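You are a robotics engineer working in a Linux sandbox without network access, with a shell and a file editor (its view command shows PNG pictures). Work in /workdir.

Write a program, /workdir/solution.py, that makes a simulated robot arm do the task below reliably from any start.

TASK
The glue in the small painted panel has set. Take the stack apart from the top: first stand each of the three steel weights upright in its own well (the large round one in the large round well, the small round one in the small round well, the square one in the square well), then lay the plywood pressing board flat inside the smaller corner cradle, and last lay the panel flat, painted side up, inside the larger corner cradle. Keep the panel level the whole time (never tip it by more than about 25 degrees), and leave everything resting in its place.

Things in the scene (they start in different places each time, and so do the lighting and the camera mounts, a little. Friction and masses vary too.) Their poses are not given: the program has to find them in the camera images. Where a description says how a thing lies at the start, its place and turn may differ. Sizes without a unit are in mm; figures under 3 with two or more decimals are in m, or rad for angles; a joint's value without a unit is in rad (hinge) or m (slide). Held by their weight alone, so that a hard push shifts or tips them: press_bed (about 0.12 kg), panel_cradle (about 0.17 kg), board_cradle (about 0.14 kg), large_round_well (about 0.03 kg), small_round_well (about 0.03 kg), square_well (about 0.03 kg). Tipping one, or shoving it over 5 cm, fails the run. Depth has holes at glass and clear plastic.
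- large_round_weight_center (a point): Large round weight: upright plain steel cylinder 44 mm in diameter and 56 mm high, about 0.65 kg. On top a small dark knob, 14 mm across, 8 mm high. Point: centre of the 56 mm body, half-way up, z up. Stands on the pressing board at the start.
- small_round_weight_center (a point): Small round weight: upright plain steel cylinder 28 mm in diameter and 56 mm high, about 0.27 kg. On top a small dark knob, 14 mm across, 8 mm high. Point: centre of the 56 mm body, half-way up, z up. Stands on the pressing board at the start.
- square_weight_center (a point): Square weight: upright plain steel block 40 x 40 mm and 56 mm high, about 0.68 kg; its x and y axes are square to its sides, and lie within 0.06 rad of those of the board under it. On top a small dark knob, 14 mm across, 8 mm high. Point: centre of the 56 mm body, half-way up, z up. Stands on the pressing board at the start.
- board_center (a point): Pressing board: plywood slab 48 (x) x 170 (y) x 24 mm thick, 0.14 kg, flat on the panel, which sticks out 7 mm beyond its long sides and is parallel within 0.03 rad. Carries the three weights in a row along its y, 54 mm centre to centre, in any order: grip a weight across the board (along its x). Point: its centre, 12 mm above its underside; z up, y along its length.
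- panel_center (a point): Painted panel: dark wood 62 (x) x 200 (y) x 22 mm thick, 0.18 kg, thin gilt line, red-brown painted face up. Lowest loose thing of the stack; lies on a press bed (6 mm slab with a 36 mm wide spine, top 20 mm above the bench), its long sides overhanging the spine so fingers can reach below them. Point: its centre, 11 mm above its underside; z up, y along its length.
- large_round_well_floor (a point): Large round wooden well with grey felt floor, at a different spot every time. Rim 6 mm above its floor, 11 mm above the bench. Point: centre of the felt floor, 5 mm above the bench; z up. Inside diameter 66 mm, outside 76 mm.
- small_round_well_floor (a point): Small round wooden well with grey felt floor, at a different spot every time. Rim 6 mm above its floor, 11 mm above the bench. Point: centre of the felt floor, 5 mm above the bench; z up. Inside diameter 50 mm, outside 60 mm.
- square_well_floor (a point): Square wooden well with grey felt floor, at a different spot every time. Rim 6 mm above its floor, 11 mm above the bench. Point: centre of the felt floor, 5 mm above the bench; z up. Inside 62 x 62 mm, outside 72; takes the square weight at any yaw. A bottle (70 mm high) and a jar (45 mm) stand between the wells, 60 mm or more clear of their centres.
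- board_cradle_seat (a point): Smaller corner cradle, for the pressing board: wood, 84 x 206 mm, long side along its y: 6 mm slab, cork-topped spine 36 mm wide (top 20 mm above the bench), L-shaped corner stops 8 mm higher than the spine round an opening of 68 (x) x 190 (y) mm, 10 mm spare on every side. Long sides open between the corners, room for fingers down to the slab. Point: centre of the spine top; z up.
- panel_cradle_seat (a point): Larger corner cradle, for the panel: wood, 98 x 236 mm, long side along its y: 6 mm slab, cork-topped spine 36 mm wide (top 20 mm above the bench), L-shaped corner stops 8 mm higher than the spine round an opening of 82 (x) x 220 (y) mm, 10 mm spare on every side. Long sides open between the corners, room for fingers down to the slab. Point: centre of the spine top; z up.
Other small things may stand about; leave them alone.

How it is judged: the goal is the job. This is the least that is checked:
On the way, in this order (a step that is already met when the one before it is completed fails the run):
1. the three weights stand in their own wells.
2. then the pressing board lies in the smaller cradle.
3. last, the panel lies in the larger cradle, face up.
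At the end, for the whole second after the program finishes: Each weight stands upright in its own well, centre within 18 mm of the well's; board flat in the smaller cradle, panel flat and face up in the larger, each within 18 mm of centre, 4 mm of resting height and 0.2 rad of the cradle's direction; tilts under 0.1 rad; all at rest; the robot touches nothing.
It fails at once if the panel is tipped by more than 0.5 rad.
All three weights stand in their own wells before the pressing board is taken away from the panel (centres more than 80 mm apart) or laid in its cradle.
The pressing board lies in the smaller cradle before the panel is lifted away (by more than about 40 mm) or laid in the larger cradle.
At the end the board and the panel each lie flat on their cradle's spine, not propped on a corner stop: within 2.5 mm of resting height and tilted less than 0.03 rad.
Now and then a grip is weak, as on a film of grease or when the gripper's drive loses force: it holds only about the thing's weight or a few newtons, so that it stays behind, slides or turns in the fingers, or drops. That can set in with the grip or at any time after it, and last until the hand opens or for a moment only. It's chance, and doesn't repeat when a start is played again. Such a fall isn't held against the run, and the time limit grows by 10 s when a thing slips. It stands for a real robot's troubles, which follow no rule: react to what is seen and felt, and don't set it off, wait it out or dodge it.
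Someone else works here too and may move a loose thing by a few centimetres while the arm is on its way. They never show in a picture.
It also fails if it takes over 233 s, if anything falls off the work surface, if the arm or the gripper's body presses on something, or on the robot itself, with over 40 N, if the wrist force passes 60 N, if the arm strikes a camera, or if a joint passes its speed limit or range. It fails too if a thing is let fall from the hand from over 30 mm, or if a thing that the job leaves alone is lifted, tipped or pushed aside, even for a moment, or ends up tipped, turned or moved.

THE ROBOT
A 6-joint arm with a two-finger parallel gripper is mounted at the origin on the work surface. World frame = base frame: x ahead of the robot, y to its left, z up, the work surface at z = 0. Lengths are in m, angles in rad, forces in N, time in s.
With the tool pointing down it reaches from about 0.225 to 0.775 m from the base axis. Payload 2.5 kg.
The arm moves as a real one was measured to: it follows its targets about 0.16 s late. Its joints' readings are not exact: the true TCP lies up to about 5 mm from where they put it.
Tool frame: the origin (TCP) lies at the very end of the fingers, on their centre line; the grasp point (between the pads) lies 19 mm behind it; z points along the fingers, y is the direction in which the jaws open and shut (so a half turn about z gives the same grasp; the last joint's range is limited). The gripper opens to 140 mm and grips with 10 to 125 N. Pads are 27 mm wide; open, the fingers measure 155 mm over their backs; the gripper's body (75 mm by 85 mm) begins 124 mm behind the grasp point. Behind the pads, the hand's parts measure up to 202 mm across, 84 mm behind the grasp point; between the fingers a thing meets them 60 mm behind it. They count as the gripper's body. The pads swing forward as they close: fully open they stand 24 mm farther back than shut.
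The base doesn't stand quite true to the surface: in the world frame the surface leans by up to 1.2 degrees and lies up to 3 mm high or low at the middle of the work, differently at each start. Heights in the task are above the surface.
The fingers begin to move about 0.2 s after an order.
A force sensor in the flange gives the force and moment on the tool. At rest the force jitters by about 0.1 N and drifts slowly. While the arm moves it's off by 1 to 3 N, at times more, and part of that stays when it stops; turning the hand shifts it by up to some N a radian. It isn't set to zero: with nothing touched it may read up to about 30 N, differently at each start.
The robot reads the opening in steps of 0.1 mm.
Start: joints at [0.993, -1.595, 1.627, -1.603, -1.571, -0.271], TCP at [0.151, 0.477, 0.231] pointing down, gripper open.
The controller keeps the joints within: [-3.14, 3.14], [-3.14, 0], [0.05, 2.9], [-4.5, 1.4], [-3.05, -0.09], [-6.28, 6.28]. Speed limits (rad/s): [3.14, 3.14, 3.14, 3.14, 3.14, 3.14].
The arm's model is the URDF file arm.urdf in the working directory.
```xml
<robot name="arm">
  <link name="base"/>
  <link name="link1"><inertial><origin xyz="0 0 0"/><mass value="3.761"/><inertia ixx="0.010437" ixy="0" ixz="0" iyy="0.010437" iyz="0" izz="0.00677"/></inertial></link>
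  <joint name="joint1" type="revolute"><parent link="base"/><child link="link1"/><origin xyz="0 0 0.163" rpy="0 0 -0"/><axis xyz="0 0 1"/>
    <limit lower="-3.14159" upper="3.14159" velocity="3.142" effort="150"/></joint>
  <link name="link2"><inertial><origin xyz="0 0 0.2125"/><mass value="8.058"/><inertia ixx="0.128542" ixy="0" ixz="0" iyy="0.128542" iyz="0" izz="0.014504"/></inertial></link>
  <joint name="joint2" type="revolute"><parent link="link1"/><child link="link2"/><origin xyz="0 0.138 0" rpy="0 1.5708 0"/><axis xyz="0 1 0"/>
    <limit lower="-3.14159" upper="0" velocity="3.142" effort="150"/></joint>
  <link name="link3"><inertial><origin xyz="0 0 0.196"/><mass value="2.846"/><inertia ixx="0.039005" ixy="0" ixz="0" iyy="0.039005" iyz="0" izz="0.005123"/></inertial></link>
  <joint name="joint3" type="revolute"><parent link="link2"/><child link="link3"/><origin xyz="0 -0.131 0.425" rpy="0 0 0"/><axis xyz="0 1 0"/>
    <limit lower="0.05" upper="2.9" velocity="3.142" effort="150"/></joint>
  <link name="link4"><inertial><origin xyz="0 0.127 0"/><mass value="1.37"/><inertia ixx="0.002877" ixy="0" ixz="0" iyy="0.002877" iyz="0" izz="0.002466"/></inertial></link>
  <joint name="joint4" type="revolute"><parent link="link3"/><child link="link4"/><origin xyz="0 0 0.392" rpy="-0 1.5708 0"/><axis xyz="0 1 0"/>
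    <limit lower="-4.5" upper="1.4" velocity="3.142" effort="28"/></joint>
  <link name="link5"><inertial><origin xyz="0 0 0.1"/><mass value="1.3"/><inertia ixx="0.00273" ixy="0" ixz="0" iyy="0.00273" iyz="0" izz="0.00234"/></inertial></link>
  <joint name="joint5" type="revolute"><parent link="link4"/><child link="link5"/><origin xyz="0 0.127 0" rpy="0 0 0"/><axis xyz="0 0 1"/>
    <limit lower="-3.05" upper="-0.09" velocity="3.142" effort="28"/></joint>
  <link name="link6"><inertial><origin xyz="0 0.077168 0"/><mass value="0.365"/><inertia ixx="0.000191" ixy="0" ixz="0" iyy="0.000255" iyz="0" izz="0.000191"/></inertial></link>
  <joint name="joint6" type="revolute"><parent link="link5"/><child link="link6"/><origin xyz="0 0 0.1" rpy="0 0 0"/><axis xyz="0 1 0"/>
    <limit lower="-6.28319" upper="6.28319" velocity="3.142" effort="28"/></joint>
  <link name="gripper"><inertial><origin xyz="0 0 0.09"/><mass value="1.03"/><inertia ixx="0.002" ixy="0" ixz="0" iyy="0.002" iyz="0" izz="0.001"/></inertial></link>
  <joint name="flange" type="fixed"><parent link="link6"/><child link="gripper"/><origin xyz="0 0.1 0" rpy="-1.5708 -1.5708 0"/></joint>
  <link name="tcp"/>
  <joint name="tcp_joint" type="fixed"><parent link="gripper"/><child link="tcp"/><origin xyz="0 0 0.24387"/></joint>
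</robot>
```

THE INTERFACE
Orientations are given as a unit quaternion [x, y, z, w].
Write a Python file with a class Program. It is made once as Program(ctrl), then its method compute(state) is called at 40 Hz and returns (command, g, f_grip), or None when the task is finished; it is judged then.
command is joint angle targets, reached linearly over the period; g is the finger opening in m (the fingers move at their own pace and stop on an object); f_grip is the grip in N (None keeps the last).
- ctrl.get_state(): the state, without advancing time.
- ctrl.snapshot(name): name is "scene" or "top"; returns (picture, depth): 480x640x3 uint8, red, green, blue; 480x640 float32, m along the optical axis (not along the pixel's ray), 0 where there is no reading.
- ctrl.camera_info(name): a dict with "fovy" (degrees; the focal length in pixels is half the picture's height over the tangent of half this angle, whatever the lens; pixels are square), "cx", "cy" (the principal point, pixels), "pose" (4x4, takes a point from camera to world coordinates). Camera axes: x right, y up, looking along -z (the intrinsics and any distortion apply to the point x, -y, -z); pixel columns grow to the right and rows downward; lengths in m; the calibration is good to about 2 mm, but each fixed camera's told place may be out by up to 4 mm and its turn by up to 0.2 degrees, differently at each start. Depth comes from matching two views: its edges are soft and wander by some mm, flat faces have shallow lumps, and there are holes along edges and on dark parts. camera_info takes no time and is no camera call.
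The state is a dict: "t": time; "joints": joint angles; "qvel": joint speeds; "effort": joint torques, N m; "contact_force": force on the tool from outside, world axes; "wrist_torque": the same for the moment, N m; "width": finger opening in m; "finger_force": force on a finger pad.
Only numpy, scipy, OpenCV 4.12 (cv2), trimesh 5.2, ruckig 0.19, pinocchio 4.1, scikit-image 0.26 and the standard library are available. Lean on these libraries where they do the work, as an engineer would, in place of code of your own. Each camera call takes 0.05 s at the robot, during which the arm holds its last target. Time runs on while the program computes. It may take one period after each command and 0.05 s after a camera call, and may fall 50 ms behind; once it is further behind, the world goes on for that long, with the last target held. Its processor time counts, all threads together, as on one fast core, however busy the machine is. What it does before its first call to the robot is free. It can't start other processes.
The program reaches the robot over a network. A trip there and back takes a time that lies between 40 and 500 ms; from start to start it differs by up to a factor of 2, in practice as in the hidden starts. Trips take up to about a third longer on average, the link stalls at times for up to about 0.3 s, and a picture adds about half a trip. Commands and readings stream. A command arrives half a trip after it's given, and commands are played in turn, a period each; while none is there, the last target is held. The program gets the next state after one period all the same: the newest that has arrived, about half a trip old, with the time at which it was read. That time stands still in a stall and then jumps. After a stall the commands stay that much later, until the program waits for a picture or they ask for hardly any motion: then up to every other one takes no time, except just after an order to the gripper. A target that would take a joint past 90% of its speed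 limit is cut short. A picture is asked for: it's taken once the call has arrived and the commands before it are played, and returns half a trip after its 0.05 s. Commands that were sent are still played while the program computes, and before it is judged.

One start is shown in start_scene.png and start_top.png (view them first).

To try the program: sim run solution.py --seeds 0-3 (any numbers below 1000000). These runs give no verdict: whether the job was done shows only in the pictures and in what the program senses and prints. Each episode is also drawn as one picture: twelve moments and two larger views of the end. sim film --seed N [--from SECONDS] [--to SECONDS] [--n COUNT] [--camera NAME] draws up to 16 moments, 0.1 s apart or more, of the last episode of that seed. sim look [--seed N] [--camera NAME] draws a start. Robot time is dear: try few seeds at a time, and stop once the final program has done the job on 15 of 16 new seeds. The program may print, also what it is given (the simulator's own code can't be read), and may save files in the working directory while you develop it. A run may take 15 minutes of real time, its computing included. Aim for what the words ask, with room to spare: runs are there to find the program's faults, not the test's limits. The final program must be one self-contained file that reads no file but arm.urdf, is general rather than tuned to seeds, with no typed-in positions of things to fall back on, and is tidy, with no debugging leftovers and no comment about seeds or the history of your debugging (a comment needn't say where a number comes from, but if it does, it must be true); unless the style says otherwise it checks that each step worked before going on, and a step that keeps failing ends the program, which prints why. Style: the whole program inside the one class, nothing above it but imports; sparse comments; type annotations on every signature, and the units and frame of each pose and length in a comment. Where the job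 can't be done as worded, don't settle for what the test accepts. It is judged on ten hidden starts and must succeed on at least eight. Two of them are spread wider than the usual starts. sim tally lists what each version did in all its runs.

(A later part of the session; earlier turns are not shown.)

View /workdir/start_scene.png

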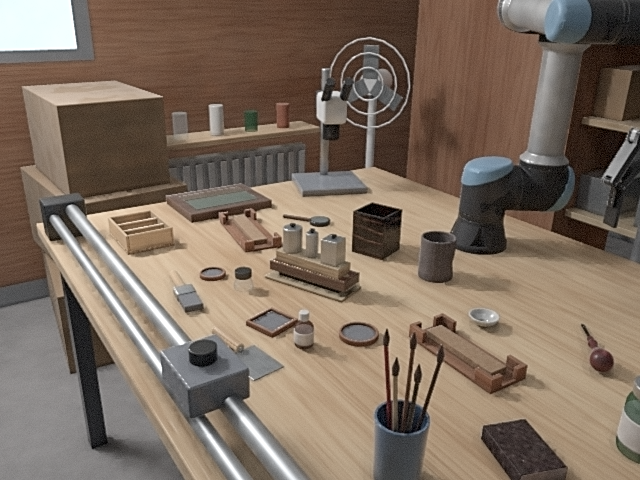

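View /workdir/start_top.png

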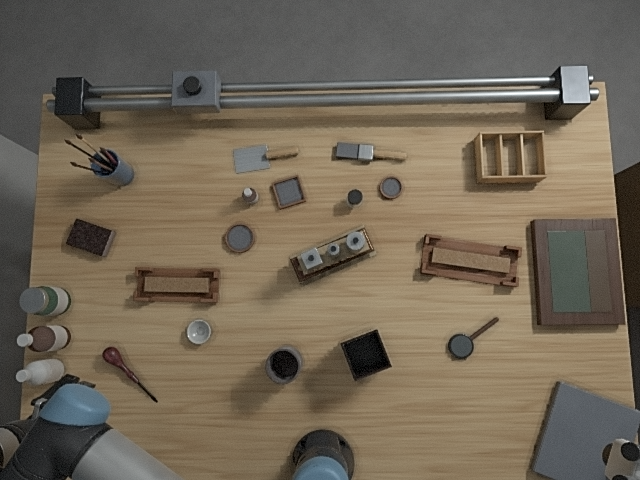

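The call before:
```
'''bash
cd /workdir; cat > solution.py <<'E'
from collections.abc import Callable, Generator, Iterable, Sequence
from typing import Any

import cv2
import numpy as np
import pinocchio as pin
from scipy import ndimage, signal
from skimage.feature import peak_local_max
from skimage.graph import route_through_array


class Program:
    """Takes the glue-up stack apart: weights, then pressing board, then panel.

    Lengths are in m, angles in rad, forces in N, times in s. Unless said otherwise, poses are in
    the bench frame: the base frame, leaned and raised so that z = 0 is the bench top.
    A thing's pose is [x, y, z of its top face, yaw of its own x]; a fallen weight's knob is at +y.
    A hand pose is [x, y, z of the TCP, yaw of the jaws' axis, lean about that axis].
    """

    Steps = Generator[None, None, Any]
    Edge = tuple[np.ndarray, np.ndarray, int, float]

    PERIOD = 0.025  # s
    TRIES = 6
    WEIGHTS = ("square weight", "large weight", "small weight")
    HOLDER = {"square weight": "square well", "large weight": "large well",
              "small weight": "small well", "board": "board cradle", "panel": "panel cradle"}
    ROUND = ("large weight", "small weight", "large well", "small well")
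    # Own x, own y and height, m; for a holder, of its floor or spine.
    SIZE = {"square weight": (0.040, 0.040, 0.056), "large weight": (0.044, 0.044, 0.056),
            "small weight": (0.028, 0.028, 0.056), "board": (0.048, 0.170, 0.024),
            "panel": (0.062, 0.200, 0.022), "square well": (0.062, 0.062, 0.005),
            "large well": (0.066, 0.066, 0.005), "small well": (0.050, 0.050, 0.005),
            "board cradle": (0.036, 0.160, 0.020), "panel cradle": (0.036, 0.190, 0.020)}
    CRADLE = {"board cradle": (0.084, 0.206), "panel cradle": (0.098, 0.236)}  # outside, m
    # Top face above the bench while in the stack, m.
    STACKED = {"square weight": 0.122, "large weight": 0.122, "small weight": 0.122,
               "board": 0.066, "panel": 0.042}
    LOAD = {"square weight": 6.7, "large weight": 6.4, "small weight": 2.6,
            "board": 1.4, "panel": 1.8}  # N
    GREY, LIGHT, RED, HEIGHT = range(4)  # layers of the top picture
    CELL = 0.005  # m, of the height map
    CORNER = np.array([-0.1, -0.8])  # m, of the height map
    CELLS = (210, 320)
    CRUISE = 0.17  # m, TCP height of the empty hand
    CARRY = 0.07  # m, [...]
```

```text
3017582 0.06 0.60 sqwei 0.89/0.46  lawei 0.96/0.33  smwei 0.89/0.50  sqwel 0.61/0.10  lawel 0.78/0.31  smwel 0.83/-0.46  bocra 0.95/0.23  pacra 0.91/0.20 rep 0.5 [ 51.  54. 106.]
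3118129 0.06 0.58 sqwei 0.81/0.38  lawei 0.91/0.35  smwei 0.84/0.48  sqwel 0.74/-0.01  lawel 0.80/0.30  smwel 0.80/-0.34  bocra 0.96/0.17  pacra 1.09/0.17 rep 0.3 [ 53.  53. 106.]
3128795 0.06 0.61 sqwei 0.82/0.38  lawei 0.91/0.47  smwei 0.73/0.49  sqwel 0.73/0.05  lawel 0.79/0.37  smwel 0.78/-0.40  bocra 0.89/0.09  pacra 0.96/0.19 rep 0.4 [ 51.  55. 107.]
3152996 0.06 0.61 sqwei 0.87/0.25  lawei 0.82/0.34  smwei 0.72/0.45  sqwel 0.56/-0.11  lawel 0.61/0.28  smwel 0.59/-0.18  bocra 0.86/0.16  pacra 0.92/0.23 rep 0.6 [ 53.  54. 107.]
3168420 0.06 0.62 sqwei 0.83/0.31  lawei 0.88/0.47  smwei 0.80/0.51  sqwel 0.64/-0.01  lawel 0.74/0.24  smwel 0.66/-0.31  bocra 0.82/0.36  pacra 0.83/0.22 rep 0.4 [ 52.  52. 105.]
3187063 0.06 0.58 sqwei 0.77/0.33  lawei 0.89/0.45  smwei 0.82/0.47  sqwel 0.74/0.02  lawel 0.77/0.32  smwel 0.71/-0.34  bocra 1.14/0.17  pacra 0.95/0.25 rep 0.3 [ 53.  53. 107.]
3247292 0.06 0.61 sqwei 0.85/0.34  lawei 0.89/0.45  smwei 0.75/0.51  sqwel 0.74/0.04  lawel 0.73/0.23  smwel 0.75/-0.34  bocra 0.90/0.25  pacra 0.81/0.21 rep 0.3 [ 52.  54. 107.]
3298854 0.06 0.63 sqwei 0.85/0.33  lawei 0.91/0.35  smwei 0.81/0.46  sqwel 0.68/-0.04  lawel 0.70/0.47  smwel 0.71/-0.41  bocra 0.68/0.07  pacra 0.89/0.20 rep 0.8 [ 53.  54. 107.]
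3302360 0.06 0.62 sqwei 0.79/0.24  lawei 0.83/0.32  smwei 0.65/0.40  sqwel 0.70/0.07  lawel 0.70/0.33  smwel 0.69/-0.40  bocra 0.79/0.12  pacra 0.72/0.06 rep 0.5 [ 52.  53. 106.]
3335082 0.07 0.69 sqwei 0.83/0.28  lawei 0.86/0.47  smwei 0.78/0.51  sqwel 0.65/0.04  lawel 0.71/0.40  smwel 0.70/-0.29  bocra 0.75/0.21  pacra 1.00/0.16 rep 0.6 [ 52.  55. 107.]
3340034 0.06 0.63 sqwei 0.75/0.22  lawei 0.82/0.32  smwei 0.77/0.41  sqwel 0.72/0.02  lawel 0.74/0.22  smwel 0.74/-0.32  bocra 0.88/0.23  pacra 1.08/0.14 rep 0.7 [ 53.  55. 108.]
3391325 0.06 0.63 sqwei 0.88/0.34  lawei 0.95/0.44  smwei 0.81/0.50  sqwel 0.57/0.01  lawel 0.73/0.50  smwel 0.66/-0.13  bocra 0.80/0.10  pacra 0.85/0.18 rep 0.5 [ 53.  53. 106.]
3524182 0.06 0.63 sqwei 0.94/0.38  lawei 0.96/0.41  smwei 0.93/0.51  sqwel 0.74/-0.01  lawel 0.81/0.31  smwel 0.80/0.06  bocra 0.88/0.15  pacra 0.92/0.25 rep 0.3 [ 53.  54. 107.]
3628770 0.06 0.63 sqwei 0.86/0.28  lawei 0.85/0.26  smwei 0.82/0.40  sqwel 0.69/0.01  lawel 0.77/0.25  smwel 0.73/-0.24  bocra 0.80/0.17  pacra 0.81/0.22 rep 0.3 [ 51.  55. 107.]
3670296 0.06 0.62 sqwei 0.73/0.26  lawei 0.81/0.36  smwei 0.72/0.46  sqwel 0.67/0.03  lawel 0.80/0.28  smwel 0.68/-0.12  bocra 0.77/0.08  pacra 0.79/0.16 rep 0.6 [ 52.  53. 106.]
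3695197 0.06 0.62 sqwei 0.87/0.37  lawei 0.91/0.29  smwei 0.79/0.51  sqwel 0.65/-0.07  lawel 0.66/0.32  smwel 0.64/-0.38  bocra 0.79/-0.01  pacra 0.68/0.16 rep 0.3 [ 53.  55. 108.]
3340034
  62 board True [[1.0, 1.0]] [-1.7  -0.3   0.   -0.01] [-1.7 -0.3]
  62 board cradle True [[0.94, 0.93]] [0.3 0.  0.  0. ] [0.3 0. ]
  83 board True [[1.16, 1.16]] [-2.5  1.3  0.  -0. ] [-2.5  1.5]
  83 board cradle True [[0.9]] [0. 0. 0. 0.] [1.2 5.7]
  83 panel True [[0.62, 0.62]] [-1.4   4.2   0.   -0.02] [-1.2  4. ]
  83 panel cradle True [[1.06, 1.06]] [ 0.5  0.   0.  -0. ] [0.5 0. ]
  104 panel True [[0.55, 0.55]] [-0.5   0.    0.   -0.01] [-0.5 -0.3]
  104 panel cradle True [[1.03]] [0. 0. 0. 0.] [0.8 0.3]
  119 panel True [[0.6, 0.6]] [-0.5 -6.8  0.  -0. ] [-0.5 -6.8]
  119 panel cradle True [[0.84]] [0. 0. 0. 0.] [ 1.4 -0.5]
  132 panel cradle True [[1.03, 1.03]] [10.2   9.3   0.   -0.03] [10.2  9.3]
  147 panel True [[0.56, 0.56]] [-5.2 -0.7  0.  -0. ] [-5.2 -0.8]
  147 panel cradle True [[1.16]] [0. 0. 0. 0.] [0. 0.]
3187063
  84 board True [[1.23, 1.23]] [-0.3  -0.3   0.   -0.01] [-0.3 -0.3]
  84 board cradle True [[1.15, 1.14]] [ 0.3   0.    0.   -0.02] [0.3 0. ]
  105 board True [[1.12, 1.12]] [ 0.8 -1.1  0.   0. ] [ 0.8 -1.1]
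  105 board cradle True [[0.97]] [0. 0. 0. 0.] [-0.2 -0.3]
  105 panel True [[0.62, 0.62]] [ 0.3  -3.5   0.   -0.03] [ 0.3 -3.5]
  105 panel cradle True [[1.0, 1.0]] [0.  0.5 0.  0. ] [0.  0.5]
  128 panel True [[0.64, 0.64]] [-1.7 -6.   0.  -0. ] [-1.7 -6. ]
  128 panel cradle True [[0.92]] [0. 0. 0. 0.] [-0.3  0.5]
  148 panel True [[0.61, 0.58]] [  3.3  -11.     0.     3.14] [  3.8 -10.2]
  148 panel cradle True [[0.97]] [0. 0. 0. 0.] [0.2 1.2]
3128795
  64 board True [[1.11, 1.11]] [-0.3  -1.7   0.    3.13] [-0.3 -1.7]
  64 board cradle True [[0.89, 0.88]] [ 0.   0.7  0.  -0. ] [0.  0.8]
  82 board True [[1.12, 1.11]] [1.5  0.8  0.   0.01] [1.5 0.8]
  82 board cradle True [[0.86]] [0. 0. 0. 0.] [-0.5  6.6]
  82 panel True [[0.58, 0.58]] [1.1  2.8  0.   3.11] [1.1 2.8]
  82 panel cradle True [[0.99, 0.99]] [-0.3  0.5  0.  -0. ] [-0.3  0.3]
  104 panel True [[0.49, 0.49]] [ 1.5 -3.2  0.   0. ] [ 1.5 -3.2]
  104 panel cradle True [[0.97]] [0. 0. 0. 0.] [-0.9 -0.5]
3302360
  63 board True [[1.22, 1.21]] [ 0.  -0.5  0.   0. ] [ 0.  -0.5]
  63 board cradle True [[0.88, 0.87]] [0.   0.7  0.   0.01] [0.  0.8]
  78 board True [[1.18, 1.18]] [-0.2  0.   0.  -0. ] [0. 0.]
  78 board cradle True [[0.83, 0.83]] [-0.3  0.8  0.   0. ] [-0.3  0.8]
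  96 board True [[0.95, 0.95]] [ 0.8  2.   0.  -0. ] [0.8 2. ]
  96 board cradle True [[0.79]] [0. 0. 0. 0.] [0.  2.8]
  96 panel True [[0.55, 0.55]] [ 0.5 -1.1  0.  -0. ] [ 0.5 -1.1]
  96 panel cradle True [[0.73, 0.73]] [0.3  1.5  0.   0.01] [0.3 1.5]
  115 panel True [[0.56, 0.56]] [-1.   -8.    0.    3.14] [-1.1 -8. ]
  115 panel cradle True [[0.6]] [0. 0. 0. 0.] [-2.8  2.3]
  132 panel True [[0.58, 0.54]] [ -4.5  -11.3    0.     3.14] [ -4.2 -10.2]
  132 panel cradle True [[0.11]] [0. 0. 0. 0.] [ 2. -2.]
  137 panel cradle True [[0.26]] [0. 0. 0. 0.] [ 0.5 -1.4]
  140 panel cradle True [[0.13]] [0. 0. 0. 0.] [ 1.2 -2. ]
```

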